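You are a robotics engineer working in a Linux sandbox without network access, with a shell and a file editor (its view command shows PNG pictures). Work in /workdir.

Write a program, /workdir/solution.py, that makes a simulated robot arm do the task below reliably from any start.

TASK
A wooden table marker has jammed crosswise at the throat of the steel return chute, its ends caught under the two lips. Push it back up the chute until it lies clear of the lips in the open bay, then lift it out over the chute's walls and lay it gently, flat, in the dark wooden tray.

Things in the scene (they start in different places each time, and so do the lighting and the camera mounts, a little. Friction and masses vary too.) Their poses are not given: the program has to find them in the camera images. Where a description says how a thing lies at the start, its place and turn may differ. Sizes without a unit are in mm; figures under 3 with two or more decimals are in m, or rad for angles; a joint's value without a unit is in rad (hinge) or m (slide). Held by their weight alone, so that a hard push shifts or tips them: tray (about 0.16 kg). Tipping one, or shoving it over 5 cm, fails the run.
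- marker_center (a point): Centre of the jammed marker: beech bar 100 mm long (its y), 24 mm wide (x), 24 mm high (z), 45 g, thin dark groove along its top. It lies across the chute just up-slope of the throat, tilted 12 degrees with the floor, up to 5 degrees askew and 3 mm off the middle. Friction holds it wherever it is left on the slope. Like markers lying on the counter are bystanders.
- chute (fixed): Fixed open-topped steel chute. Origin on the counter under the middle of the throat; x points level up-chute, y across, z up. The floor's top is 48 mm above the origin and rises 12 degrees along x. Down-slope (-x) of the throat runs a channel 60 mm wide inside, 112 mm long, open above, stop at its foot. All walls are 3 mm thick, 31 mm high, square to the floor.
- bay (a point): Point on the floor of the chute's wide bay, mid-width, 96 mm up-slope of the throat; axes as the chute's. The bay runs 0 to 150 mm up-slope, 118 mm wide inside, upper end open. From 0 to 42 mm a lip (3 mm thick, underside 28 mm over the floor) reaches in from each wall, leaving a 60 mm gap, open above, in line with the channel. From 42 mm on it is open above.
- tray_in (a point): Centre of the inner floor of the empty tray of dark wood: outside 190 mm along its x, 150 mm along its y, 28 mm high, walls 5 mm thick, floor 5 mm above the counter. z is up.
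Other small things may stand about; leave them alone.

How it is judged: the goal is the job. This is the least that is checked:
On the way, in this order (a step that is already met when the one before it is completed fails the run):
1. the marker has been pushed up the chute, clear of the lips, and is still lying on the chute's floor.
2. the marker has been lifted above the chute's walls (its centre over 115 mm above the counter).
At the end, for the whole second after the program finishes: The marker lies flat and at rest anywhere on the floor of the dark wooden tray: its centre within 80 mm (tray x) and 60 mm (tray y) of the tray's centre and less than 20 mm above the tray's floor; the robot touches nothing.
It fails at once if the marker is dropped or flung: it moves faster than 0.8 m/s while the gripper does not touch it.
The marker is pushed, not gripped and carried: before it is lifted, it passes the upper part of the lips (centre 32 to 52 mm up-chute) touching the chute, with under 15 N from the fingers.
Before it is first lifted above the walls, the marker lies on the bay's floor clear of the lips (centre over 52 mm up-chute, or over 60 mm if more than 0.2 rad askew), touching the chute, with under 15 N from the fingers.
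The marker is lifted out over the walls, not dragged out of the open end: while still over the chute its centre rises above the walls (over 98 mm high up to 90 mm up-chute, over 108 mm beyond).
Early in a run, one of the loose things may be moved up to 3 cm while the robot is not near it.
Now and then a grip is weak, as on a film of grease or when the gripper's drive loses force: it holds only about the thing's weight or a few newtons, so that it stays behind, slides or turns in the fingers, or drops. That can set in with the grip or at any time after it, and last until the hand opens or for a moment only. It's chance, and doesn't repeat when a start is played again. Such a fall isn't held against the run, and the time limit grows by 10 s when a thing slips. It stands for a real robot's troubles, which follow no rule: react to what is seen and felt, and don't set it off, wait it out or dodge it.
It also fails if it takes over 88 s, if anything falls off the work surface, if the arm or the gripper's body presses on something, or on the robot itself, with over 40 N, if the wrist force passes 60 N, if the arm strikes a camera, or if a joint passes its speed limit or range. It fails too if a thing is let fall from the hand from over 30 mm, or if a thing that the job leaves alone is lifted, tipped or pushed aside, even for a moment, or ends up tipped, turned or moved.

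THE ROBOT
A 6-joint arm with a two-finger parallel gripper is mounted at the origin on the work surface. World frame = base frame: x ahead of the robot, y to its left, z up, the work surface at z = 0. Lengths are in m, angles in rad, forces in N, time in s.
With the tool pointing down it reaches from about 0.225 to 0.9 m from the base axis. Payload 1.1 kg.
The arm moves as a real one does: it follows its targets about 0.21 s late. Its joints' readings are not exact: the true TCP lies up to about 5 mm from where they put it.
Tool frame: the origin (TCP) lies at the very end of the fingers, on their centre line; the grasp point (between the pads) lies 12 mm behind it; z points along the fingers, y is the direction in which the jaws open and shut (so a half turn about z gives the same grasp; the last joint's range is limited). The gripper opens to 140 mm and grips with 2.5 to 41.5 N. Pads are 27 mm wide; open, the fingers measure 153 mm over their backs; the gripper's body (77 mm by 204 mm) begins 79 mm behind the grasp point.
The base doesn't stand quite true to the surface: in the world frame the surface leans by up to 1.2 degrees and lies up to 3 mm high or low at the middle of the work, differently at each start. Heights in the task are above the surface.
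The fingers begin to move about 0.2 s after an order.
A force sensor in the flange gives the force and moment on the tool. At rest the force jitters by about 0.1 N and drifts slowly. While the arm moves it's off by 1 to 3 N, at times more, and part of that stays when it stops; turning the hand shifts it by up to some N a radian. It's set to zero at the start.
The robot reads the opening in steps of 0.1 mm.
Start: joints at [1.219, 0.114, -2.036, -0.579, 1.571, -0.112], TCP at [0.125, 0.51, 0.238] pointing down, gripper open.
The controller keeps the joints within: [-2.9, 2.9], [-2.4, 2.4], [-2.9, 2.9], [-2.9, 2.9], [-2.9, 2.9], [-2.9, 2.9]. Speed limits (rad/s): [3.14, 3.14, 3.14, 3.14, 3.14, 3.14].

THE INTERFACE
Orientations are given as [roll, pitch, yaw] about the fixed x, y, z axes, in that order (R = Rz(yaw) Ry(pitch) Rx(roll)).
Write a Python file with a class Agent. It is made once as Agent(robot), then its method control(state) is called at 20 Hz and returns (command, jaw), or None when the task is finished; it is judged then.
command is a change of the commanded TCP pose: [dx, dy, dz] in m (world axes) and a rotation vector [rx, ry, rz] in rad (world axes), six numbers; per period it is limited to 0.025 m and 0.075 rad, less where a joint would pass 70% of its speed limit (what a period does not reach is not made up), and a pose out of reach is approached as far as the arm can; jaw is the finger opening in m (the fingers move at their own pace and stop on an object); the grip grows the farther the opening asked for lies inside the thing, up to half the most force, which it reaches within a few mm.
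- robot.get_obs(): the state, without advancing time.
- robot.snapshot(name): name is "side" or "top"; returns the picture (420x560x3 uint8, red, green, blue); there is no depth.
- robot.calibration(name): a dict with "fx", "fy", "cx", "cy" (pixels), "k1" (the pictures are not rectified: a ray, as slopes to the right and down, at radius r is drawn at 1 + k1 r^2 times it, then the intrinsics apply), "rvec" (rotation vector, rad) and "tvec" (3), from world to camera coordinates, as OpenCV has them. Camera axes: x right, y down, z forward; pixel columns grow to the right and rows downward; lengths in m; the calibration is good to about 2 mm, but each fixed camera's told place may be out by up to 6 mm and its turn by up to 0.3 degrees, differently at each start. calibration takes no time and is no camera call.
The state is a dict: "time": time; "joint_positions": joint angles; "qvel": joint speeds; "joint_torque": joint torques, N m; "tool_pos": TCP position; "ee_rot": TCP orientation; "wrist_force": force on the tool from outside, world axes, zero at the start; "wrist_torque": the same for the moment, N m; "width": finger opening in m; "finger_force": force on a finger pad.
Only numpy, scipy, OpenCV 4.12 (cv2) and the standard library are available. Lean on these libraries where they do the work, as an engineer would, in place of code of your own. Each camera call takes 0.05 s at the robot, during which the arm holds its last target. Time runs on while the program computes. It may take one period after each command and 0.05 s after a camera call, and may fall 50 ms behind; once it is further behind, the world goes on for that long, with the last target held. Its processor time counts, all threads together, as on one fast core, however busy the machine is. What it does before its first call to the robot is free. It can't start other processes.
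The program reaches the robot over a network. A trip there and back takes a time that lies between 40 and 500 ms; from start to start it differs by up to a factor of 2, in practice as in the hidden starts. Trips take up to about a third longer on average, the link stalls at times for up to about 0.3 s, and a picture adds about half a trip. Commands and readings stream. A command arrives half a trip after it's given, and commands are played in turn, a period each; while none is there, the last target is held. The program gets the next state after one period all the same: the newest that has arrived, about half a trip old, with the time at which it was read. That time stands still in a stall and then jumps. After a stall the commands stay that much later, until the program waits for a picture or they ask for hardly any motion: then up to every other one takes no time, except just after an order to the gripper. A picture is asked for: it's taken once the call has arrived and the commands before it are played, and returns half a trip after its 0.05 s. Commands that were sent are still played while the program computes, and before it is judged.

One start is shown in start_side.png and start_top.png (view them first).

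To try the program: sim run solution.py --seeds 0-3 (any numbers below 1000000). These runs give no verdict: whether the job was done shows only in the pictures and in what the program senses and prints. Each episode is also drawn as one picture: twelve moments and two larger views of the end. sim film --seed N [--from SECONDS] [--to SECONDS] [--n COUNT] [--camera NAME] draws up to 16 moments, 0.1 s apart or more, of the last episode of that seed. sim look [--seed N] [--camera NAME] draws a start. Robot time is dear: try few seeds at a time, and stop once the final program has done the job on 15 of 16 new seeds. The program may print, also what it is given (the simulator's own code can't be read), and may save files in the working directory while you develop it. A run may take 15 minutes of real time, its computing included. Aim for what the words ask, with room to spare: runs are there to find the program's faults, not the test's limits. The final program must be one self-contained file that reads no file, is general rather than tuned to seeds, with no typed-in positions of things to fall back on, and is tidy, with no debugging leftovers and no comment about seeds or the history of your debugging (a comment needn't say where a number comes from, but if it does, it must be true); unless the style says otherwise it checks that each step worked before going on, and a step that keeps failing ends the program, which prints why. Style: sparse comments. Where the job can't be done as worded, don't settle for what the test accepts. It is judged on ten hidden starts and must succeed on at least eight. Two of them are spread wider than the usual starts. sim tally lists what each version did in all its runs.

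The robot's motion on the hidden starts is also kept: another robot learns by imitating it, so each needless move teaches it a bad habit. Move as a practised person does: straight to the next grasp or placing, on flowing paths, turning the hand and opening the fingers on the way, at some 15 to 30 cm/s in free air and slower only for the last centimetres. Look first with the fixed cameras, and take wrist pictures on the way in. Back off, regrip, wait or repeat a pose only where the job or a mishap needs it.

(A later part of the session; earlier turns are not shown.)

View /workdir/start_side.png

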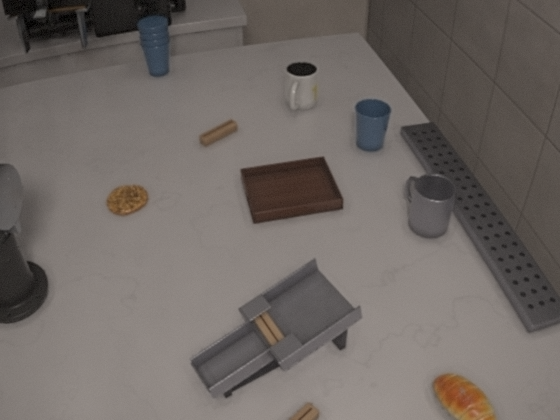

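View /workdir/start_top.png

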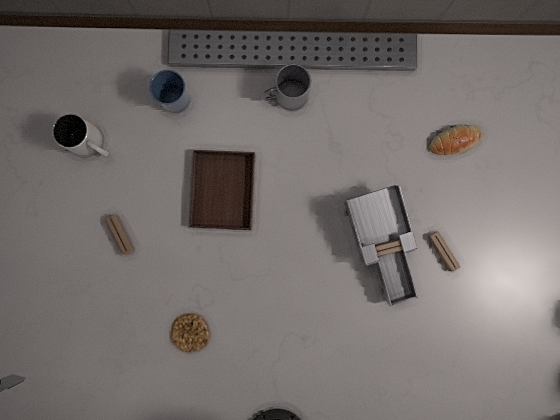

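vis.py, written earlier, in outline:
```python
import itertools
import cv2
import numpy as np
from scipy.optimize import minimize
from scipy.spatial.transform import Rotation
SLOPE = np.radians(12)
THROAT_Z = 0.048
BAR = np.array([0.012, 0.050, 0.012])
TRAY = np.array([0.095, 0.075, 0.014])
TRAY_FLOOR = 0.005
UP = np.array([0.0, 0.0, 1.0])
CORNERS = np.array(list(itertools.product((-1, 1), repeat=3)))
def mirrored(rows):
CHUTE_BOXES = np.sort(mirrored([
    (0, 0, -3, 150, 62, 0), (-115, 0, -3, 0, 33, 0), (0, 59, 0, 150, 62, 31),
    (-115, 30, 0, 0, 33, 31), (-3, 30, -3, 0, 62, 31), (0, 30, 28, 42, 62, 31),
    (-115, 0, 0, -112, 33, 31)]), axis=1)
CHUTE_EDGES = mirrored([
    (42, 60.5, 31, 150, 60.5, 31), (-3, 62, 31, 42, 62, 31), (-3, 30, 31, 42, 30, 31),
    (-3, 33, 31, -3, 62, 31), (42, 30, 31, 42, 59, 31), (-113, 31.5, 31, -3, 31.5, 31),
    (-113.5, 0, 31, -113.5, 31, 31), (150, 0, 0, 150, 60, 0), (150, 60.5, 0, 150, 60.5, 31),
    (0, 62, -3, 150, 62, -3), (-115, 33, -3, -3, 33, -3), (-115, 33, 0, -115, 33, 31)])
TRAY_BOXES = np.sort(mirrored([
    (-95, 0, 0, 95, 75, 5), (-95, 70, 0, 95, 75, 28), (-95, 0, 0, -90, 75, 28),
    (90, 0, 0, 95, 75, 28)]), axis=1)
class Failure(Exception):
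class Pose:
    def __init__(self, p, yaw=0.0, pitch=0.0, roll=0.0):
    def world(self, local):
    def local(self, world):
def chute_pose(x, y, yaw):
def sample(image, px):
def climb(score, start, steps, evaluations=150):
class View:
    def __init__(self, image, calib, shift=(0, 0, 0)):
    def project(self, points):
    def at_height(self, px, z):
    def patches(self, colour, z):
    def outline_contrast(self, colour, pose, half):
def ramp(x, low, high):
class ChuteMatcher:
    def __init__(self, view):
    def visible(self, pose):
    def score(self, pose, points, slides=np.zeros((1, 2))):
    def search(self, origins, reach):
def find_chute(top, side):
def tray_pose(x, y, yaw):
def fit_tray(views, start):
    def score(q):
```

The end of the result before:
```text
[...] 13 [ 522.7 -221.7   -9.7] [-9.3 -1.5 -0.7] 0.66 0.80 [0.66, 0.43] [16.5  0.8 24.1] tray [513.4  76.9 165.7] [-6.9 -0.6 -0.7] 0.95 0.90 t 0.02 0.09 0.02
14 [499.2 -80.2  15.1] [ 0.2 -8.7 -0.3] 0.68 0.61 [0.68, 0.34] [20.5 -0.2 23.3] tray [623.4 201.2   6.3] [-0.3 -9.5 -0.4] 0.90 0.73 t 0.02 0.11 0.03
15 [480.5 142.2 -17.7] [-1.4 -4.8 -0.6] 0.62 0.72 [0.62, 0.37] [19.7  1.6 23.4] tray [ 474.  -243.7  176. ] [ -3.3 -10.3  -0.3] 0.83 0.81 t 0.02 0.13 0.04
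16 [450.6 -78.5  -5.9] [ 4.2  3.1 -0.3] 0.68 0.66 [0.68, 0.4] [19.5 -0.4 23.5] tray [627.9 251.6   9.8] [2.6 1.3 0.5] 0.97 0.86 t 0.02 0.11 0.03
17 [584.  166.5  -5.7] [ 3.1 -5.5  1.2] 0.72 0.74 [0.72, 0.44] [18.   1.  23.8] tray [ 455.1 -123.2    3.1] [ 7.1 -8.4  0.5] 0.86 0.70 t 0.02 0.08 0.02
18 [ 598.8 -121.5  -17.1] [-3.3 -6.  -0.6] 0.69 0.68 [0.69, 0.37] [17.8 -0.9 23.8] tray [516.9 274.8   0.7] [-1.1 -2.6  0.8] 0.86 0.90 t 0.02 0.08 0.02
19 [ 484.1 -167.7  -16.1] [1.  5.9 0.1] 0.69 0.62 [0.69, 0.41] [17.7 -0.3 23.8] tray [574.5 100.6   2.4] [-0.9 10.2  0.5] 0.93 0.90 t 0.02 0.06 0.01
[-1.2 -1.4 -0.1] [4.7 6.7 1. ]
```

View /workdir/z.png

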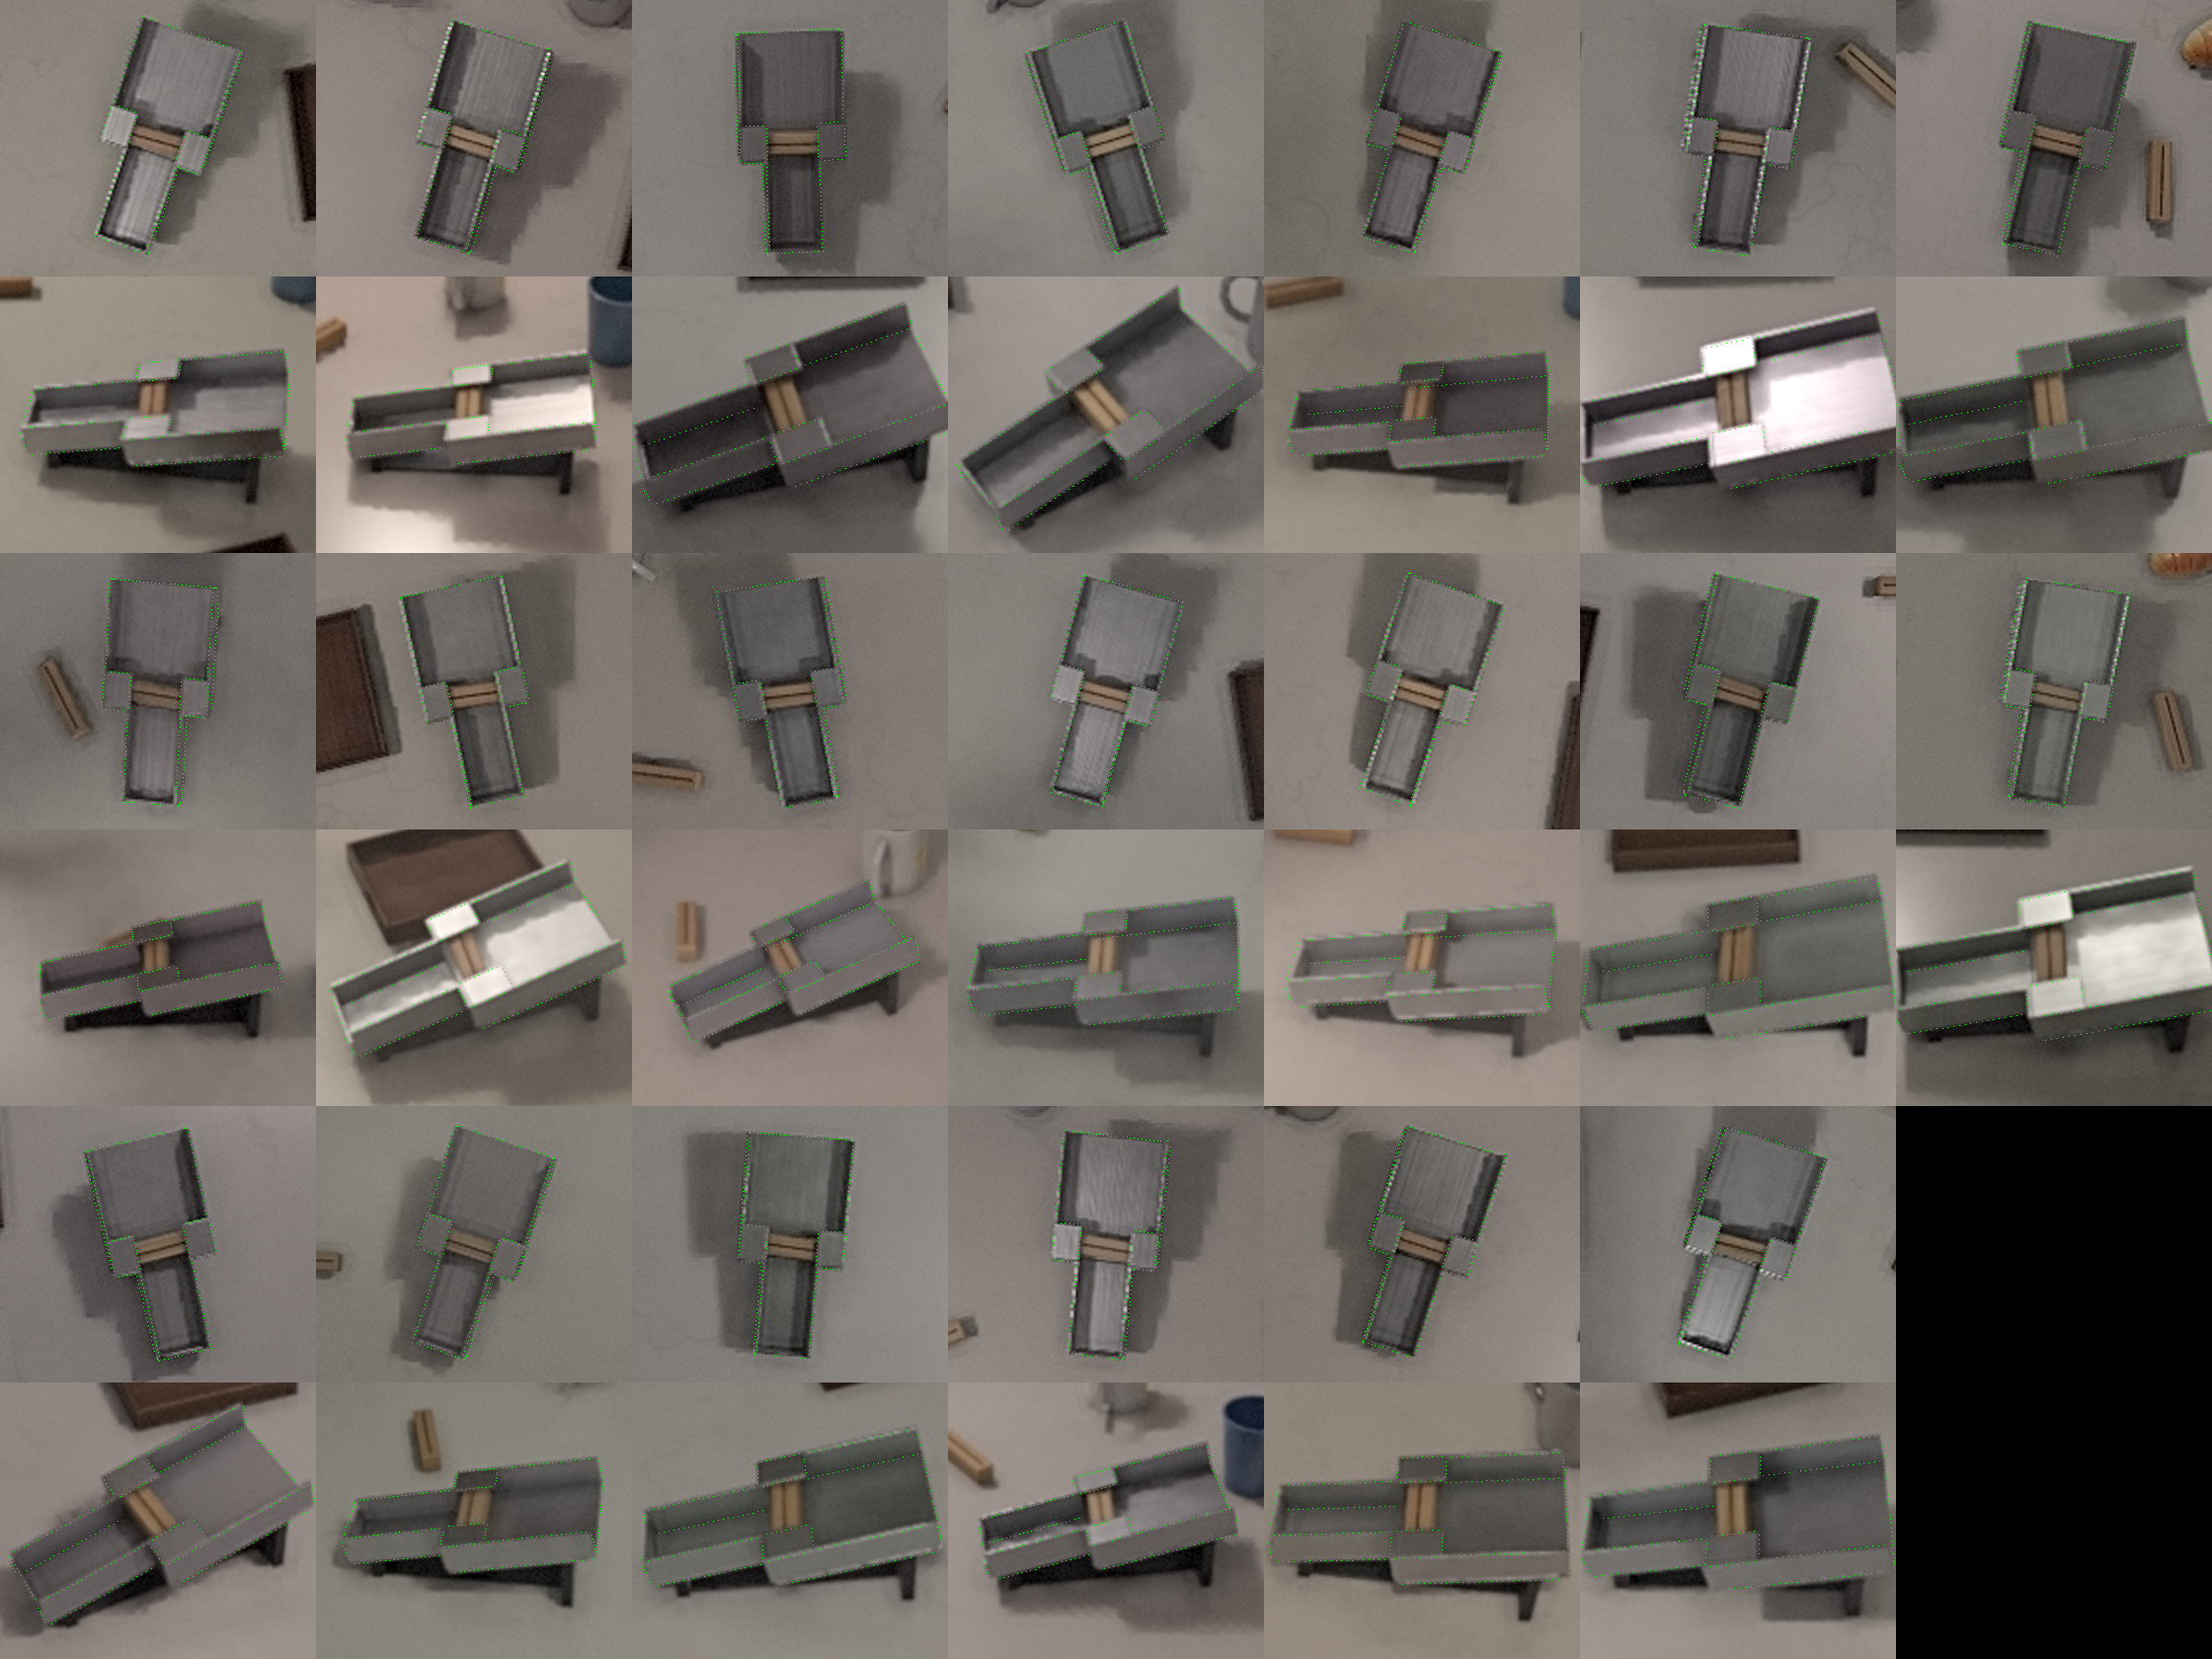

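```bash
cd /workdir; mkdir -p logs; cp vis.py exp1.py; cat >> exp1.py <<'E'

import pickle,time
np.set_printoptions(precision=1,suppress=True,linewidth=200)
DOWN=Rotation.from_euler('xyz',[np.pi,0,np.pi/2])
class Agent:
    def __init__(s,robot):
        s.r=robot; s.g=s.run(); s.log=[]; s.pics=[]; s.tag=''
    def control(s,st):
        s.st=st
        try: c=next(s.g)
        except StopIteration: 
            pickle.dump((s.log,s.pics),open('/workdir/logs/e%d.pkl'%time.time_ns(),'wb')); return None
        s.log.append((s.tag,st,s.p.copy(),s.jaw)); return c
    def step(s,p,R):
        c=np.r_[p-s.p,(R*s.R.inv()).as_rotvec()]; s.p=p.copy(); s.R=R; return c,s.jaw
    def go(s,p,R,v):
        n=int(max(np.linalg.norm(p-s.p)/v*20,8)); p0,R0=s.p.copy(),s.R; w=(R*R0.inv()).as_rotvec()
        for u in np.linspace(0,1,n+1)[1:]:
            u=u*u*(3-2*u); yield s.step(p0+u*(p-p0),Rotation.from_rotvec(u*w)*R0)
    def wait(s,t):
        for _ in range(int(t*20)): yield s.step(s.p,s.R)
    def pic(s):
        s.pics.append({n:(s.r.snapshot(n),s.r.calibration(n)) for n in('top','side')}|{'st':s.r.get_obs()})
    def touch(s,d):
        f0=s.st['wrist_force']
        for i in range(80):
            if (s.st['wrist_force']-f0)@-d>4: break
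            yield s.step(s.p+d*.0004,s.R)
        yield from s.wait(.8)
    def run(s):
        s.p=s.st['tool_pos'].copy(); s.R=Rotation.from_euler('xyz',s.st['ee_rot']); s.jaw=.14
        s.pic(); top,side=(View(*s.pics[0][n]) for n in('top','side'))
        a,q,m,b,q2,al=find_chute(top,side); tr,_=find_tray(top)
        C=chute_pose((a[0]+b[0])/2,a[1]+.25*(b[1]-a[1]),a[2]); print(a*1e3,(b-a)*1e3)
        R=Rotation.from_matrix(C.R)*DOWN; s.jaw=.07; s.tag='go'
        yield from s.go(C.world([.018,0,.07]),R,.22)
        yield from s.wait(.5); s.pic();s.tag='down'
        yield from s.go(C.world([.018,0,.012]),R,.05)
        yield from s.wait(.8); s.pic();s.tag='touch'
        yield from s.touch(-C.R[:,2])
        h=C.local(s.st['tool_pos'])[2]; print('floor',h*1e3,C.local(s.p)*1e3,s.st['wrist_force'])
        s.tag='push'
        yield from s.go(C.world([.018,0,h+.007]),R,.05)
        yield from s.go(C.world([.093,0,h+.007]),R,.05)
        s.jaw=.015;s.tag='close'
        yield from s.wait(1.5); s.pic();s.tag='lift'
        yield from s.go(C.world([.093,0,.08]),R,.12)
        R=Rotation.from_euler('z',(tr[2]+np.pi/2)%np.pi-np.pi/2)*DOWN
        s.tag='carry'
        yield from s.go(np.array([tr[0],tr[1],.14]),R,.2)
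        yield from s.go(np.array([tr[0],tr[1],.024]),R,.12)
        yield from s.wait(.6);s.tag='touch2'
        yield from s.touch(-UP); print('tray',s.st['tool_pos']*1e3,s.p*1e3,s.st['wrist_force'])
        s.jaw=.05;s.tag='open'
        yield from s.wait(.8); s.pic()
        yield from s.go(s.p+[0,0,.1],R,.15); yield from s.wait(.4); s.pic()
E
sim run exp1.py --seeds 0-2; ls pics logs
```

```text
seed 0: ran (26.12 s, 0.14 s of it while the program computed)
  peaks (forces smoothed over 0.04 s; joint_speed as a share of its limit): {'wrist_N': 57.54, 'joint_speed': 0.34}
  printed:
    [ 550.9   86.4 -344.8] [-7.  -1.9 -4.7]
    floor 2.475882560531459 [18. -0. -2.] [-33.   -2.8  46.9]
    tray [ 571.9 -160.1   11.2] [ 571.1 -159.8    6.8] [-23.4   7.9  34.1]
seed 1: stopped at 12.79 s: the force at the wrist passed 60 N (12.79 s, 0.07 s of it while the program computed)
  peaks (forces smoothed over 0.04 s; joint_speed as a share of its limit): {'wrist_N': 60.11, 'joint_speed': 0.34}
  printed:
    [ 581.3 -118.7  317.2] [  3.9 -18.  -12.1]
seed 2: stopped at 11.72 s: the force at the wrist passed 60 N (11.72 s, 0.1 s of it while the program computed)
  peaks (forces smoothed over 0.04 s; joint_speed as a share of its limit): {'wrist_N': 60.02, 'joint_speed': 0.19}
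  printed:
    [ 607.7  167.8 -274.6] [ -1.2   7.1 -32.3]
seed 0 drawn, picture: /workdir/pics/film_23_0.png
seed 1 drawn, picture: /workdir/pics/film_23_1.png
seed 2 drawn, picture: /workdir/pics/film_23_2.png
3 run
logs:
e1799217494387153153.pkl

pics:
film_23_0.png
film_23_1.png
film_23_2.png
```

View /workdir/pics/film_23_0.png

```bash
cd /workdir; cat > l.py <<'E'
import pickle,glob,numpy as np,cv2
np.set_printoptions(precision=1,suppress=True,linewidth=200)
log,pics=pickle.load(open(glob.glob('logs/e*')[0],'rb'))
for i,(tag,st,p,j) in enumerate(log):
    if i%4==0 or tag in('touch','touch2','close'): print(i,tag,'%.2f'%st['time'],p*1e3,(st['tool_pos']-p)*1e3,st['wrist_force'],'%.1f %.1f'%(st['width']*1e3,st['finger_force']))
from vis import View
R=[]
for d in pics[1:]:
    col=[]
    for n in('top','side'):
        c=View(*d[n]).project(d['st']['tool_pos']); 
        im=cv2.resize(cv2.getRectSubPix(d[n][0][:,:,::-1].copy(),(175,220),(c[0],c[1]-20)),None,fx=2.5,fy=2.5,interpolation=cv2.INTER_CUBIC)
        cv2.circle(im,(218,325),2,(0,255,0),-1);col.append(im)
    R.append(np.vstack(col))
cv2.imwrite('z.png',np.clip(np.hstack(R)*1.4,0,255).astype('uint8'))
E
python3 l.py
```

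View /workdir/z.png

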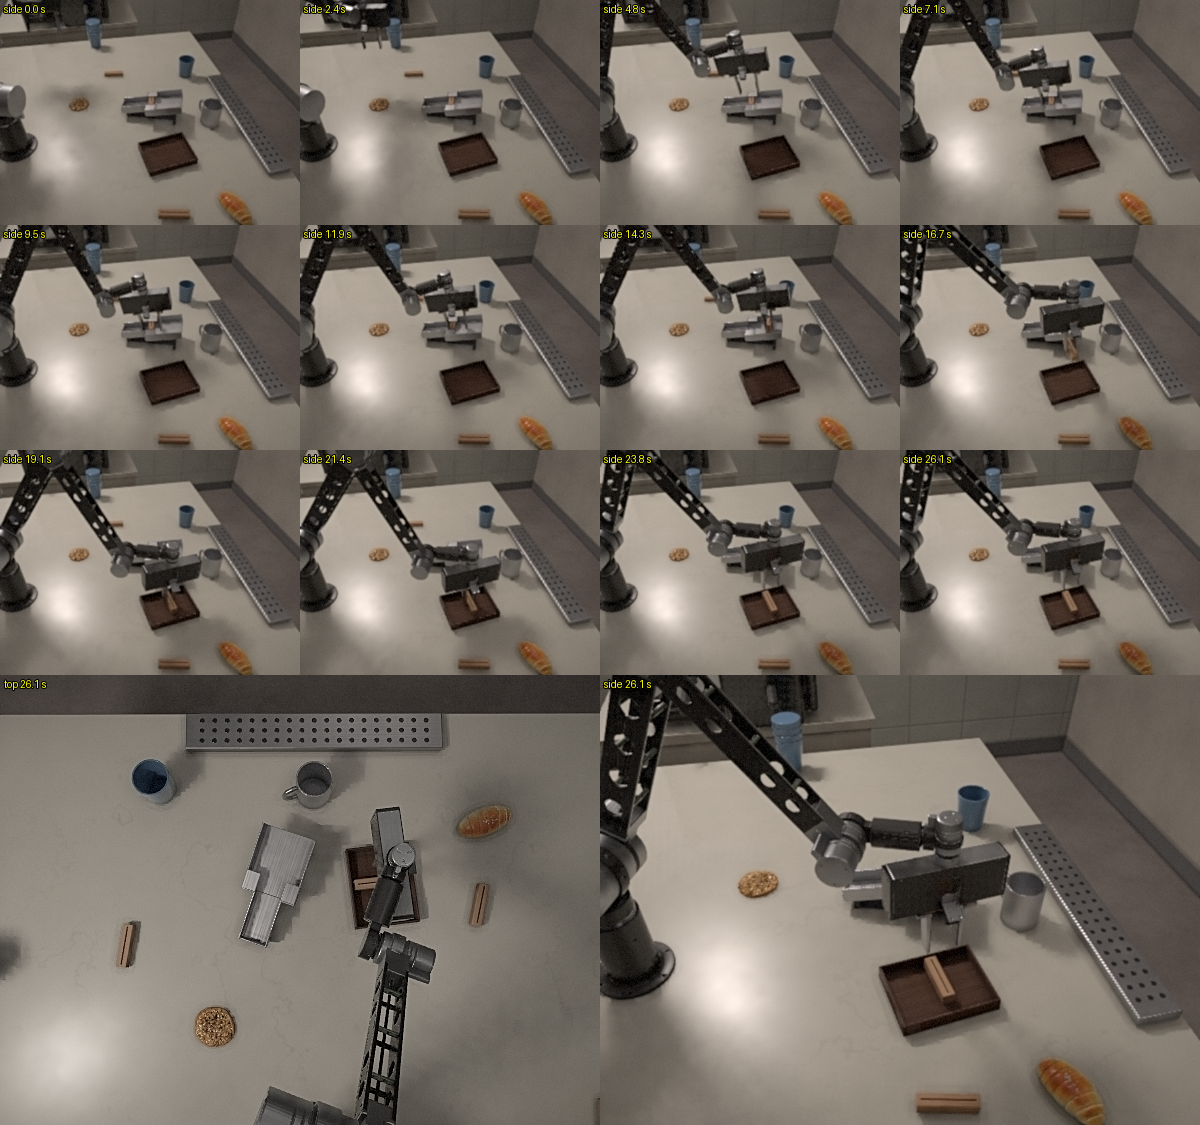

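```text
0 go 0.00 [125.  509.3 238.2] [-0.4  0.4  0.1] [0. 0. 0.] 139.7 0.0
4 go 1.11 [134.5 499.9 235.6] [-9.9  9.9  2.8] [ 0.1 -0.1 -0.1] 139.7 0.0
8 go 1.35 [155.1 479.4 229.9] [-30.5  30.4   8.5] [ 0.1 -0.3 -0. ] 139.7 0.0
12 go 1.54 [184.7 449.8 221.6] [-55.9  56.6  16.3] [-0.9  0.8 -0.1] 119.5 0.0
16 go 1.71 [221.5 413.1 211.4] [-81.4  81.7  23. ] [-0.4  0.7 -0.2] 83.7 0.0
20 go 1.90 [263.4 371.3 199.8] [-101.4  102.2   28.6] [-0.   0.1 -0.1] 70.3 0.0
24 go 2.10 [308.5 326.2 187.3] [-115.6  116.8   32.7] [-0.8  0.5  0.3] 70.0 0.0
28 go 2.33 [354.8 280.  174.4] [-119.2  120.9   33.8] [-0.1  1.1  0.2] 70.0 0.0
32 go 2.53 [400.4 234.5 161.8] [-125.9  127.4   35.8] [-2.4  0.3  0.3] 70.0 0.0
36 go 2.73 [443.3 191.7 149.9] [-128.4  130.7   37.4] [ 0.5  0.8 -1.4] 70.0 0.0
40 go 2.94 [481.6 153.5 139.3] [-117.4  119.9   34.3] [ 1.2  0.8 -0.1] 70.0 0.0
44 go 3.10 [513.2 122.  130.5] [-113.7  115.7   33.1] [1.3 1.2 0.5] 70.0 0.0
48 go 3.30 [536.2  99.  124.1] [-95.3  95.6  26.9] [ 0.5 -0.4 -0.9] 70.0 0.0
52 go 3.52 [548.6  86.6 120.7] [-65.6  65.1  18.6] [ 1.3  0.2 -1. ] 70.0 0.0
56 go 3.68 [550.3  84.9 120.2] [-42.6  41.6  12.1] [ 0.9 -0.1 -0.1] 70.0 0.0
60 go 3.90 [550.3  84.9 120.2] [-16.9  16.4   4.9] [ 1.  -0.5 -1. ] 70.0 0.0
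64 go 4.08 [550.3  84.9 120.2] [-5.1  5.1  1.5] [ 1.  -0.2 -0. ] 70.0 0.0
68 down 5.18 [551.2  84.6 115.7] [-0.8  0.5  4.7] [ 0.6  0.1 -0.6] 70.0 0.0
72 down 5.36 [553.4  83.8 104.4] [-3.1  1.3 16. ] [ 0.5 -0.  -0.3] 70.0 0.0
76 down 5.60 [556.3  82.8  90. ] [-5.5  2.3 29. ] [ 0.3 -0.1 -0.1] 70.0 0.0
80 down 5.81 [559.1  81.8  76. ] [-6.7  2.7 35.1] [0.9 0.4 0. ] 70.0 0.0
84 down 5.99 [561.1  81.   66.1] [-6.6  2.6 33.5] [1.3 0.7 0.3] 70.0 0.0
88 down 6.20 [561.6  80.9  63.5] [-4.3  1.8 21.9] [ 1.2 -0.3  0.2] 70.0 0.0
92 down 6.40 [561.6  80.9  63.5] [-2.1  1.  10.9] [ 0.8 -0.3 -0.2] 70.0 0.0
96 down 6.59 [561.6  80.9  63.5] [-0.6  0.4  3.1] [ 0.7 -0.  -0.3] 70.0 0.0
100 down 6.81 [561.6  80.9  63.5] [0.  0.2 0.8] [ 0.6  0.1 -0.2] 70.0 0.0
104 touch 6.95 [561.7  80.8  63.1] [0.1 0.3 0.9] [0.4 0.4 0.1] 70.0 0.0
105 touch 7.94 [561.8  80.8  62.7] [-0.1  0.3  0.9] [ 0.8  0.5 -0.2] 70.0 0.0
106 touch 7.99 [561.9  80.8  62.3] [-0.2  0.3  1.3] [ 0.8  0.2 -0.3] 70.0 0.0
107 touch 8.05 [561.9  80.7  61.9] [-0.2  0.3  1.7] [ 0.8  0.5 -0.3] 70.0 0.0
108 touch 8.10 [562.   80.7  61.5] [-0.3  0.3  2.1] [ 0.9  0.6 -0.1] 70.0 0.0
109 touch 8.15 [562.1  80.7  61.1] [-0.4  0.4  2.5] [ 0.8  0.5 -0.1] 70.0 0.0
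110 touch 8.19 [562.2  80.7  60.7] [-0.5  0.4  2.9] [ 0.8  0.4 -0. ] 70.0 0.0
111 touch 8.24 [562.3  80.6  60.4] [-0.5  0.4  3.3] [ 0.7  0.4 -0. ] 70.0 0.0
112 touch 8.30 [562.3  80.6  60. ] [-0.6  0.5  3.6] [ 0.9  0.3 -0.3] 70.0 0.0
113 touch 8.35 [562.4  80.6  59.6] [-0.7  0.5  3.9] [0.6 0.  0.3] 70.0 0.0
114 touch 8.40 [562.5  80.5  59.2] [-0.7  0.5  4. ] [0.6 0.1 0. ] 70.0 0.0
115 touch 8.45 [562.6  80.5  58.8] [-0.7  0.5  4.2] [0.6 0.3 0.3] 70.0 0.0
116 touch 8.50 [562.6  80.5  58.4] [-0.7  0.6  4.2] [1.  0.3 0. ] 70.0 0.0
117 touch 8.55 [562.7  80.5  58. ] [-0.7  0.5  4.3] [ 0.8  0.2 -0.1] 70.0 0.0
118 touch 8.58 [562.8  80.4  57.6] [-0.8  0.5  4.4] [ 0.8  0.3 -0.2] 70.0 0.0
119 touch 8.63 [562.9  80.4  57.2] [-0.8  0.5  4.5] [ 0.8 -0.3 -0.4] 70.0 0.0
120 touch 8.68 [563.   80.4  56.8] [-0.8  0.5  4.5] [ 0.6 -0.1 -0.2] 70.0 0.0
121 touch 8.73 [563.   80.3  56.4] [-0.8  0.5  4.5] [1.1 0.  0.1] 70.0 0.0
122 touch 8.80 [563.1  80.3  56. ] [-0.8  0.5  4.4] [ 1.  -0.  -0.1] 70.0 0.0
123 touch 8.85 [563.2  80.3  55.7] [-0.8  0.4  4.4] [ 0.7  0.2 -0.1] 70.0 0.0
124 touch 8.91 [563.3  80.3  55.3] [-0.8  0.5  4.3] [ 0.8 -0.2  0.1] 70.0 0.0
125 touch 8.96 [563.3  80.2  54.9] [-0.8  0.5  4.3] [ 0.7 -0.4  0.1] 70.0 0.0
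126 touch 8.98 [563.4  80.2  54.5] [-0.8  0.5  4.5] [ 0.5 -0.4  0.4] 70.0 0.0
127 touch 9.03 [563.5  80.2  54.1] [-0.8  0.5  4.6] [ 0.5 -0.6  0.4] 70.0 0.0
128 touch 9.07 [563.6  80.1  53.7] [-0.9  0.5  4.7] [ 0.3 -0.6 -0. ] 70.0 0.0
129 touch 9.11 [563.7  80.1  53.3] [-0.9  0.5  4.9] [ 0.2 -0.6 -0.1] 70.0 0.0
130 touch 9.16 [563.7  80.1  52.9] [-0.9  0.5  4.9] [ 0.7 -0.2  0.1] 70.0 0.0
131 touch 9.25 [563.8  80.1  52.5] [-0.8  0.5  4.6] [ 0.5 -0.3  0.4] 70.0 0.0
132 touch 9.28 [563.9  80.   52.1] [-0.8  0.5  4.8] [ 0.7 -0.3  0.5] 70.0 0.0
133 touch 9.33 [564.   80.   51.7] [-0.8  0.5  4.8] [ 0.8 -0.1  0.3] 70.0 0.0
134 touch 9.38 [564.1  80.   51.4] [-0.8  0.5  4.8] [1.1 0.  0. ] 70.0 0.0
135 touch 9.43 [564.1  80.   51. ] [-0.9  0.5  4.7] [ 0.7 -0.2  0.1] 70.0 0.0
136 touch 9.45 [564.2  79.9  50.6] [-0.9  0.5  5. ] [ 0.7 -0.2  0.1] 70.0 0.0
137 touch 9.55 [564.3  79.9  50.2] [-0.8  0.5  4.6] [ 0.9 -0.3 -0.1] 70.0 0.0
138 touch 9.60 [564.4  79.9  49.8] [-0.8  0.5  4.6] [ 0.9 -0.5  0.4] 70.0 0.1
139 touch 9.65 [564.4  79.9  49.8] [-0.7  0.5  4.5] [-6.5 -1.3 10. ] 70.0 5.5
140 touch 9.71 [564.4  79.9  49.8] [-0.7  0.5  4.5] [-10.3  -1.5  13.7] 70.1 7.8
141 touch 9.76 [564.4  79.9  49.8] [-0.6  0.5  4.5] [-13.6  -1.9  18.1] 70.1 10.2
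142 touch 9.81 [564.4  79.9  49.8] [-0.6  0.5  4.5] [-16.3  -2.1  22. ] 70.1 12.3
143 touch 9.85 [564.4  79.9  49.8] [-0.6  0.6  4.5] [-18.3  -2.   25.6] 70.1 14.2
144 touch 9.88 [564.4  79.9  49.8] [-0.6  0.6  4.5] [-19.9  -2.1  27.4] 70.1 15.3
145 touch 9.93 [564.4  79.9  49.8] [-0.5  0.6  4.4] [-22.4  -2.4  31.5] 70.1 17.5
146 touch 9.99 [564.4  79.9  49.8] [-0.5  0.6  4.4] [-26.4  -2.6  36.9] 70.1 20.5
147 touch 10.04 [564.4  79.9  49.8] [-0.5  0.6  4.4] [-29.1  -2.8  40.7] 70.1 22.6
148 touch 10.09 [564.4  79.9  49.8] [-0.5  0.6  4.4] [-30.6  -2.8  43.3] 70.3 24.0
149 touch 10.15 [564.4  79.9  49.8] [-0.5  0.6  4.4] [-31.5  -2.8  44.7] 70.3 24.9
150 touch 10.20 [564.4  79.9  49.8] [-0.4  0.6  4.4] [-32.2  -2.9  45.6] 70.3 25.3
151 touch 10.25 [564.4  79.9  49.8] [-0.4  0.6  4.4] [-32.7  -2.9  46.2] 70.3 25.6
152 touch 10.30 [564.4  79.9  49.8] [-0.4  0.6  4.4] [-32.7  -3.   46.5] 70.3 25.7
153 touch 10.36 [564.4  79.9  49.8] [-0.4  0.6  4.4] [-32.8  -3.1  46.6] 70.3 25.8
154 touch 10.41 [564.4  79.9  49.8] [-0.4  0.6  4.5] [-33.   -2.9  46.7] 70.3 25.9
156 push 10.49 [564.   80.   51.5] [-0.1  0.5  2.7] [-33.1  -3.1  46.7] 70.3 26.0
160 push 10.70 [562.5  80.5  59.3] [ 1.5 -0.1 -5. ] [-32.9  -2.9  46.8] 70.3 26.0
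164 push 10.89 [563.1  80.3  61.2] [ 0.9  0.1 -7. ] [-32.8  -3.   47. ] 70.3 25.9
168 push 11.04 [569.8  77.9  62.7] [-6.1  2.5 -8.3] [-6.6 -1.  11. ] 70.1 6.1
172 push 11.28 [581.1  73.9  65.3] [-17.8   6.5  -6.5] [-0.1 -0.3 -0.5] 70.0 0.0
176 push 11.48 [594.9  68.9  68.4] [-30.5  11.2  -7.5] [ 0.4  0.  -1.3] 70.0 0.0
180 push 11.71 [608.9  63.9  71.6] [-35.4  13.2  -7.2] [ 0.8 -0.2 -0.1] 70.0 0.0
184 push 11.90 [621.   59.5  74.3] [-36.5  13.5  -8. ] [ 0.6  0.  -0.1] 70.0 0.4
188 push 12.10 [629.1  56.6  76.1] [-30.9  11.4  -6.9] [ 0.1  0.  -0.6] 70.0 0.2
192 close 12.28 [631.2  55.9  76.6] [-20.5   7.6  -4.6] [ 0.1  0.3 -0.7] 70.0 0.2
193 close 12.32 [631.2  55.9  76.6] [-18.5   6.8  -4.1] [ 0.6  0.5 -0.7] 70.0 0.2
194 close 12.37 [631.2  55.9  76.6] [-15.4   5.7  -3.4] [ 0.3  0.3 -0.5] 70.0 0.2
195 close 12.45 [631.2  55.9  76.6] [-10.9   4.1  -2.4] [-0.1  0.2 -0.4] 70.0 0.2
196 close 12.51 [631.2  55.9  76.6] [-8.1  3.1 -1.8] [ 0.8  0.8 -0.7] 70.0 0.2
197 close 12.56 [631.2  55.9  76.6] [-6.   2.4 -1.3] [ 0.4  0.7 -0.6] 70.0 0.2
198 close 12.58 [631.2  55.9  76.6] [-5.1  2.  -1.1] [ 0.8  0.5 -0.6] 70.0 0.2
199 close 12.61 [631.2  55.9  76.6] [-4.3  1.7 -0.9] [ 0.5  0.5 -0.5] 70.0 0.2
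200 close 12.66 [631.2  55.9  76.6] [-2.9  1.3 -0.6] [ 0.8 -0.  -0.3] 70.0 0.2
201 close 12.75 [631.2  55.9  76.6] [-1.3  0.7 -0.2] [ 0.2  0.2 -0.2] 70.0 0.2
202 close 12.79 [631.2  55.9  76.6] [-0.9  0.5 -0.1] [ 0.7  0.6 -0.7] 70.0 0.2
203 close 12.84 [631.2  55.9  76.6] [-0.6  0.4 -0.1] [ 0.7  0.4 -0.6] 67.5 0.0
204 close 12.88 [631.2  55.9  76.6] [-0.5  0.4 -0. ] [ 0.5  0.4 -0.4] 62.6 0.1
205 close 12.91 [631.2  55.9  76.6] [-0.4  0.4 -0. ] [ 0.6  0.1 -0.5] 56.6 0.1
206 close 12.96 [631.2  55.9  76.6] [-0.3  0.3  0.1] [ 0.8  0.  -0.3] 46.4 0.1
207 close 13.03 [631.2  55.9  76.6] [-0.2  0.3  0.1] [ 0.8  0.  -0.4] 30.4 0.1
208 close 13.08 [631.2  55.9  76.6] [-0.   0.3  0.2] [ 1.2  0.  -0.1] 23.9 20.7
209 close 13.13 [631.2  55.9  76.6] [-0.   0.2  0.1] [ 0.9  0.  -0.4] 23.9 20.7
210 close 13.20 [631.2  55.9  76.6] [0.  0.2 0.1] [0.5 0.1 0.1] 23.9 20.7
211 close 13.25 [631.2  55.9  76.6] [0.  0.2 0.1] [0.4 0.  0.1] 23.9 20.7
212 close 13.29 [631.2  55.9  76.6] [-0.   0.2  0.1] [0.2 0.1 0.1] 23.9 20.7
213 close 13.34 [631.2  55.9  76.6] [0.  0.2 0.1] [0.2 0.2 0.2] 23.9 20.7
214 close 13.37 [631.2  55.9  76.6] [0.  0.2 0.1] [0.1 0.1 0.2] 23.9 20.7
215 close 13.42 [631.2  55.9  76.6] [0.  0.2 0.1] [0.1 0.1 0.2] 23.9 20.7
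216 close 13.50 [631.2  55.9  76.6] [0.  0.2 0.1] [0.1 0.1 0.2] 23.9 20.7
217 close 13.55 [631.2  55.9  76.6] [0.  0.2 0.1] [-0.   0.1  0.2] 23.9 20.7
218 close 13.60 [631.2  55.9  76.6] [0.  0.2 0.1] [0.1 0.1 0.1] 23.9 20.7
219 close 13.65 [631.2  55.9  76.6] [0.  0.2 0.2] [ 0.7  0.  -0.6] 23.9 20.7
220 close 13.71 [631.2  55.9  76.6] [0.1 0.2 0.2] [-0.1 -0.   0.6] 23.9 20.7
221 close 13.75 [631.2  55.9  76.6] [0.1 0.2 0.2] [-0.4  0.   0.5] 23.9 20.7
224 lift 14.78 [628.6  56.8  89.2] [  2.6  -0.7 -12.4] [-0.3  0.1  0.5] 23.9 20.7
228 lift 15.02 [621.5  59.3 124.9] [  9.7  -3.2 -48.1] [-0.4 -0.   0.5] 23.9 20.7
232 lift 15.23 [617.4  60.8 145.6] [ 12.8  -4.8 -65.2] [ 1.5 -0.1 -2. ] 23.9 20.7
236 carry 15.36 [613.3  41.6 145.1] [ 14.4  14.8 -49.8] [ 1.2 -0.8 -2. ] 23.9 20.7
240 carry 15.62 [603.5  -5.5 143.9] [18.1 64.6 -8.3] [ 2.4 -0.2  0.3] 23.9 20.7
244 carry 15.82 [591.1 -64.5 142.4] [ 25.2 118.1   1.3] [ 0.6  1.  -0.8] 23.9 20.7
248 carry 15.99 [ 579.6 -119.5  141. ] [ 31.8 152.3   2.7] [-0.3  0.9 -0.3] 23.9 20.7
252 carry 16.17 [ 572.2 -154.6  140.1] [ 31.4 148.9   2.9] [-0.1  0.4 -0.7] 23.9 20.7
256 carry 16.39 [ 571.1 -159.8  136.4] [19.2 94.   4.3] [-2.6 -0.8 -0.6] 23.9 20.7
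260 carry 16.61 [ 571.1 -159.8  112.6] [ 8.  39.6 27.7] [-2.5 -0.  -1.1] 23.9 20.7
264 carry 16.82 [ 571.1 -159.8   77.4] [ 1.2  8.4 62.3] [-2.6  0.4  0. ] 23.9 20.7
268 carry 17.02 [ 571.1 -159.8   43.9] [ 1.   1.9 88.3] [-3.4  0.2  0.7] 23.9 20.7
272 carry 17.19 [ 571.1 -159.8   24.9] [ 0.8  0.9 85.3] [-3.   0.1 -0.4] 23.9 20.7
276 carry 17.43 [ 571.1 -159.8   24. ] [ 0.5  0.8 46.7] [-3.9  0.3 -1.2] 23.9 20.7
280 carry 17.60 [ 571.1 -159.8   24. ] [-0.1  1.  20. ] [-3.6  0.6 -2. ] 23.9 20.7
284 carry 17.81 [ 571.1 -159.8   24. ] [-0.3  0.7  3.4] [-3.5  0.4 -0.7] 23.9 20.7
286 touch2 17.93 [ 571.1 -159.8   23.6] [0.2 0.3 2.1] [-3.2  0.5 -0.6] 23.9 20.7
287 touch2 17.98 [ 571.1 -159.8   23.2] [0.4 0.2 2.3] [-3.4  0.4 -0.2] 23.9 20.7
288 touch2 18.02 [ 571.1 -159.8   22.8] [0.4 0.2 2.5] [-2.9  0.3 -0.1] 23.9 20.7
289 touch2 18.07 [ 571.1 -159.8   22.4] [0.4 0.1 2.8] [-3.1  0.6 -0. ] 23.9 20.7
290 touch2 18.12 [ 571.1 -159.8   22. ] [0.4 0.1 3. ] [-2.9  0.5 -0.3] 23.9 20.7
291 touch2 18.14 [ 571.1 -159.8   21.6] [0.4 0.1 3.3] [-3.1  0.3 -0.1] 23.9 20.7
292 touch2 18.19 [ 571.1 -159.8   21.2] [0.3 0.1 3.6] [-3.2  0.1 -0.4] 23.9 20.7
293 touch2 18.24 [ 571.1 -159.8   20.8] [0.3 0.1 3.8] [-3.4  0.  -0.7] 23.9 20.7
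294 touch2 18.29 [ 571.1 -159.8   20.4] [0.2 0.1 4.1] [-3.   0.2 -0.5] 23.9 20.7
295 touch2 18.37 [ 571.1 -159.8   20. ] [0.2 0.1 4.4] [-3.3 -0.2 -0.3] 23.9 20.7
296 touch2 18.38 [ 571.1 -159.8   19.6] [0.2 0.1 4.7] [-3.2  0.1 -0.3] 23.9 20.7
297 touch2 18.48 [ 571.1 -159.8   19.2] [0.2 0.2 4.6] [-3.1 -0.2 -0.4] 23.9 20.7
298 touch2 18.53 [ 571.1 -159.8   18.8] [0.1 0.2 4.6] [-3.1 -0.   0.2] 23.9 20.7
299 touch2 18.58 [ 571.1 -159.8   18.4] [0.1 0.2 4.6] [-3.1  0.  -0. ] 23.9 20.7
300 touch2 18.62 [ 571.1 -159.8   18. ] [0.1 0.2 4.7] [-3.4  0.4 -0.8] 23.9 20.7
301 touch2 18.67 [ 571.1 -159.8   17.6] [0.1 0.2 4.8] [-3.5  0.2 -0.6] 23.9 20.7
302 touch2 18.72 [ 571.1 -159.8   17.2] [0.1 0.2 4.8] [-3.5  0.2 -0.4] 23.9 20.7
303 touch2 18.73 [ 571.1 -159.8   16.8] [0.1 0.2 5. ] [-3.5  0.4 -0.5] 23.9 20.7
304 touch2 18.78 [ 571.1 -159.8   16.4] [0.1 0.2 5. ] [-3.4  0.5 -0.4] 23.9 20.7
305 touch2 18.88 [ 571.1 -159.8   16. ] [0.1 0.2 4.8] [-3.3  0.1 -0.6] 23.9 20.7
306 touch2 18.93 [ 571.1 -159.8   15.6] [0.1 0.2 4.8] [-2.9 -0.2 -0.5] 23.9 20.7
307 touch2 18.97 [ 571.1 -159.8   15.2] [0.1 0.2 4.8] [-3.1 -0.  -0.6] 23.9 20.7
308 touch2 19.02 [ 571.1 -159.8   14.8] [0.1 0.2 4.8] [-3.1 -0.4 -0.7] 23.9 20.7
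309 touch2 19.07 [ 571.1 -159.8   14.4] [0.1 0.2 4.8] [-3.1 -0.3 -0.6] 23.9 20.7
310 touch2 19.12 [ 571.1 -159.8   14. ] [0.1 0.2 4.8] [-3.1 -0.2 -0.3] 23.9 20.7
311 touch2 19.18 [ 571.1 -159.8   13.6] [0.1 0.2 4.8] [-3.2  0.5 -0.5] 23.9 20.7
312 touch2 19.23 [ 571.1 -159.8   13.2] [0.1 0.2 4.8] [-3.1  0.4 -0.2] 23.9 20.7
313 touch2 19.27 [ 571.1 -159.8   12.8] [0.1 0.2 4.8] [-3.3  0.3 -0.6] 23.9 20.7
314 touch2 19.32 [ 571.1 -159.8   12.4] [0.1 0.2 4.8] [-3.4  0.3 -0.8] 23.9 20.7
315 touch2 19.38 [ 571.1 -159.8   12. ] [0.1 0.2 4.8] [-3.7  0.  -1.1] 23.9 20.7
316 touch2 19.43 [ 571.1 -159.8   11.6] [0.1 0.2 4.7] [-3.5  0.3 -0.6] 23.9 20.7
317 touch2 19.48 [ 571.1 -159.8   11.2] [0.1 0.2 4.7] [-3.4  0.3 -0.8] 23.9 20.7
318 touch2 19.53 [ 571.1 -159.8   10.8] [0.1 0.2 4.7] [-3.1  0.3 -0.5] 23.9 20.7
319 touch2 19.58 [ 571.1 -159.8   10.4] [0.1 0.2 4.7] [-2.7  0.6 -0.5] 23.9 20.7
320 touch2 19.62 [ 571.1 -159.8   10. ] [0.1 0.2 4.8] [-2.9  0.7 -0.3] 23.9 20.7
321 touch2 19.68 [ 571.1 -159.8    9.6] [0.1 0.2 4.8] [-3.2  0.6 -0.3] 23.9 20.7
322 touch2 19.71 [ 571.1 -159.8    9.2] [0.1 0.2 4.9] [-3.2  0.4  0.1] 23.9 20.7
323 touch2 19.76 [ 571.1 -159.8    8.8] [0.1 0.2 4.9] [-3.2  0.4 -0.3] 23.9 20.7
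324 touch2 19.83 [ 571.1 -159.8    8.4] [0.1 0.2 4.7] [-3.3  0.3 -0.4] 23.9 20.7
325 touch2 19.88 [ 571.1 -159.8    8. ] [0.1 0.2 4.7] [-3.5  0.4 -0.4] 23.9 20.7
326 touch2 19.90 [ 571.1 -159.8    7.6] [0.1 0.2 5. ] [-3.6  0.3 -0.3] 23.9 20.7
327 touch2 19.93 [ 571.1 -159.8    7.2] [0.1 0.2 5.2] [-3.2  0.2 -0.1] 23.9 20.7
328 touch2 19.98 [ 571.1 -159.8    6.8] [0.1 0.2 5.2] [-3.9 -0.   1.3] 23.9 20.7
329 touch2 20.03 [ 571.1 -159.8    6.8] [0.3 0.1 5.1] [-5.6  0.9  5.2] 23.9 20.7
330 touch2 20.08 [ 571.1 -159.8    6.8] [0.5 0.  5.1] [-6.5  1.7  7.1] 23.9 20.7
331 touch2 20.18 [ 571.1 -159.8    6.8] [0.6 0.  5. ] [-8.1  2.3 10.5] 23.9 20.8
332 touch2 20.23 [ 571.1 -159.8    6.8] [ 0.7 -0.   5. ] [-14.5   4.8  19.5] 23.9 20.8
333 touch2 20.27 [ 571.1 -159.8    6.8] [ 0.7 -0.   5. ] [-15.6   4.9  21.2] 23.9 20.8
334 touch2 20.32 [ 571.1 -159.8    6.8] [ 0.7 -0.1  4.9] [-17.5   5.8  25.2] 23.9 20.8
335 touch2 20.38 [ 571.1 -159.8    6.8] [ 0.7 -0.1  4.9] [-19.8   6.4  29. ] 23.9 20.8
336 touch2 20.39 [ 571.1 -159.8    6.8] [ 0.7 -0.1  4.9] [-20.6   6.7  29.6] 23.9 20.8
337 touch2 20.44 [ 571.1 -159.8    6.8] [ 0.7 -0.1  4.8] [-21.3   7.2  30.5] 23.9 20.8
338 touch2 20.52 [ 571.1 -159.8    6.8] [ 0.8 -0.3  4.6] [-20.3   6.3  29.9] 23.9 20.8
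339 touch2 20.57 [ 571.1 -159.8    6.8] [ 0.8 -0.3  4.5] [-21.7   7.2  31.8] 23.9 20.8
340 touch2 20.62 [ 571.1 -159.8    6.8] [ 0.8 -0.4  4.4] [-23.4   7.6  34.4] 23.9 20.9
341 touch2 20.68 [ 571.1 -159.8    6.8] [ 0.8 -0.4  4.4] [-23.5   7.8  34.7] 23.9 20.9
342 touch2 20.72 [ 571.1 -159.8    6.8] [ 0.8 -0.4  4.4] [-23.5   7.8  34.6] 23.9 20.9
343 touch2 20.77 [ 571.1 -159.8    6.8] [ 0.8 -0.4  4.4] [-23.5   7.8  34.5] 23.9 20.9
344 touch2 20.82 [ 571.1 -159.8    6.8] [ 0.8 -0.4  4.4] [-23.3   7.8  34.3] 23.9 20.9
348 open 21.02 [ 571.1 -159.8    6.8] [ 0.8 -0.4  4.4] [-23.5   7.8  34.3] 23.9 20.9
352 open 21.19 [ 571.1 -159.8    6.8] [ 0.8 -0.4  4.4] [-23.2   7.7  34.2] 23.9 20.9
356 open 21.42 [ 571.1 -159.8    6.8] [ 0.6 -0.2  3.2] [-4.2  1.5  0.7] 27.4 0.0
360 open 21.62 [ 571.1 -159.8    6.8] [-0.7  0.3 -0.6] [-3.1  0.2 -0.6] 49.4 0.0
364 open 22.80 [ 571.1 -159.8   29.4] [ -0.1   0.2 -22.9] [-3.1  0.6 -0.2] 50.0 0.0
368 open 23.01 [ 571.1 -159.8   73.8] [ -0.2   0.2 -67.4] [-3.4  0.5  0.1] 50.0 0.0
372 open 23.19 [ 571.1 -159.8  105.1] [ -1.    0.6 -90.3] [-4.8  0.6 -1.6] 50.0 0.0
376 open 23.40 [ 571.1 -159.8  106.8] [  0.2   0.1 -56. ] [-3.1  0.2 -0.4] 50.0 0.0
380 open 23.60 [ 571.1 -159.8  106.8] [  1.   -0.2 -18.9] [-2.6  0.1 -0.3] 50.0 0.0
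```

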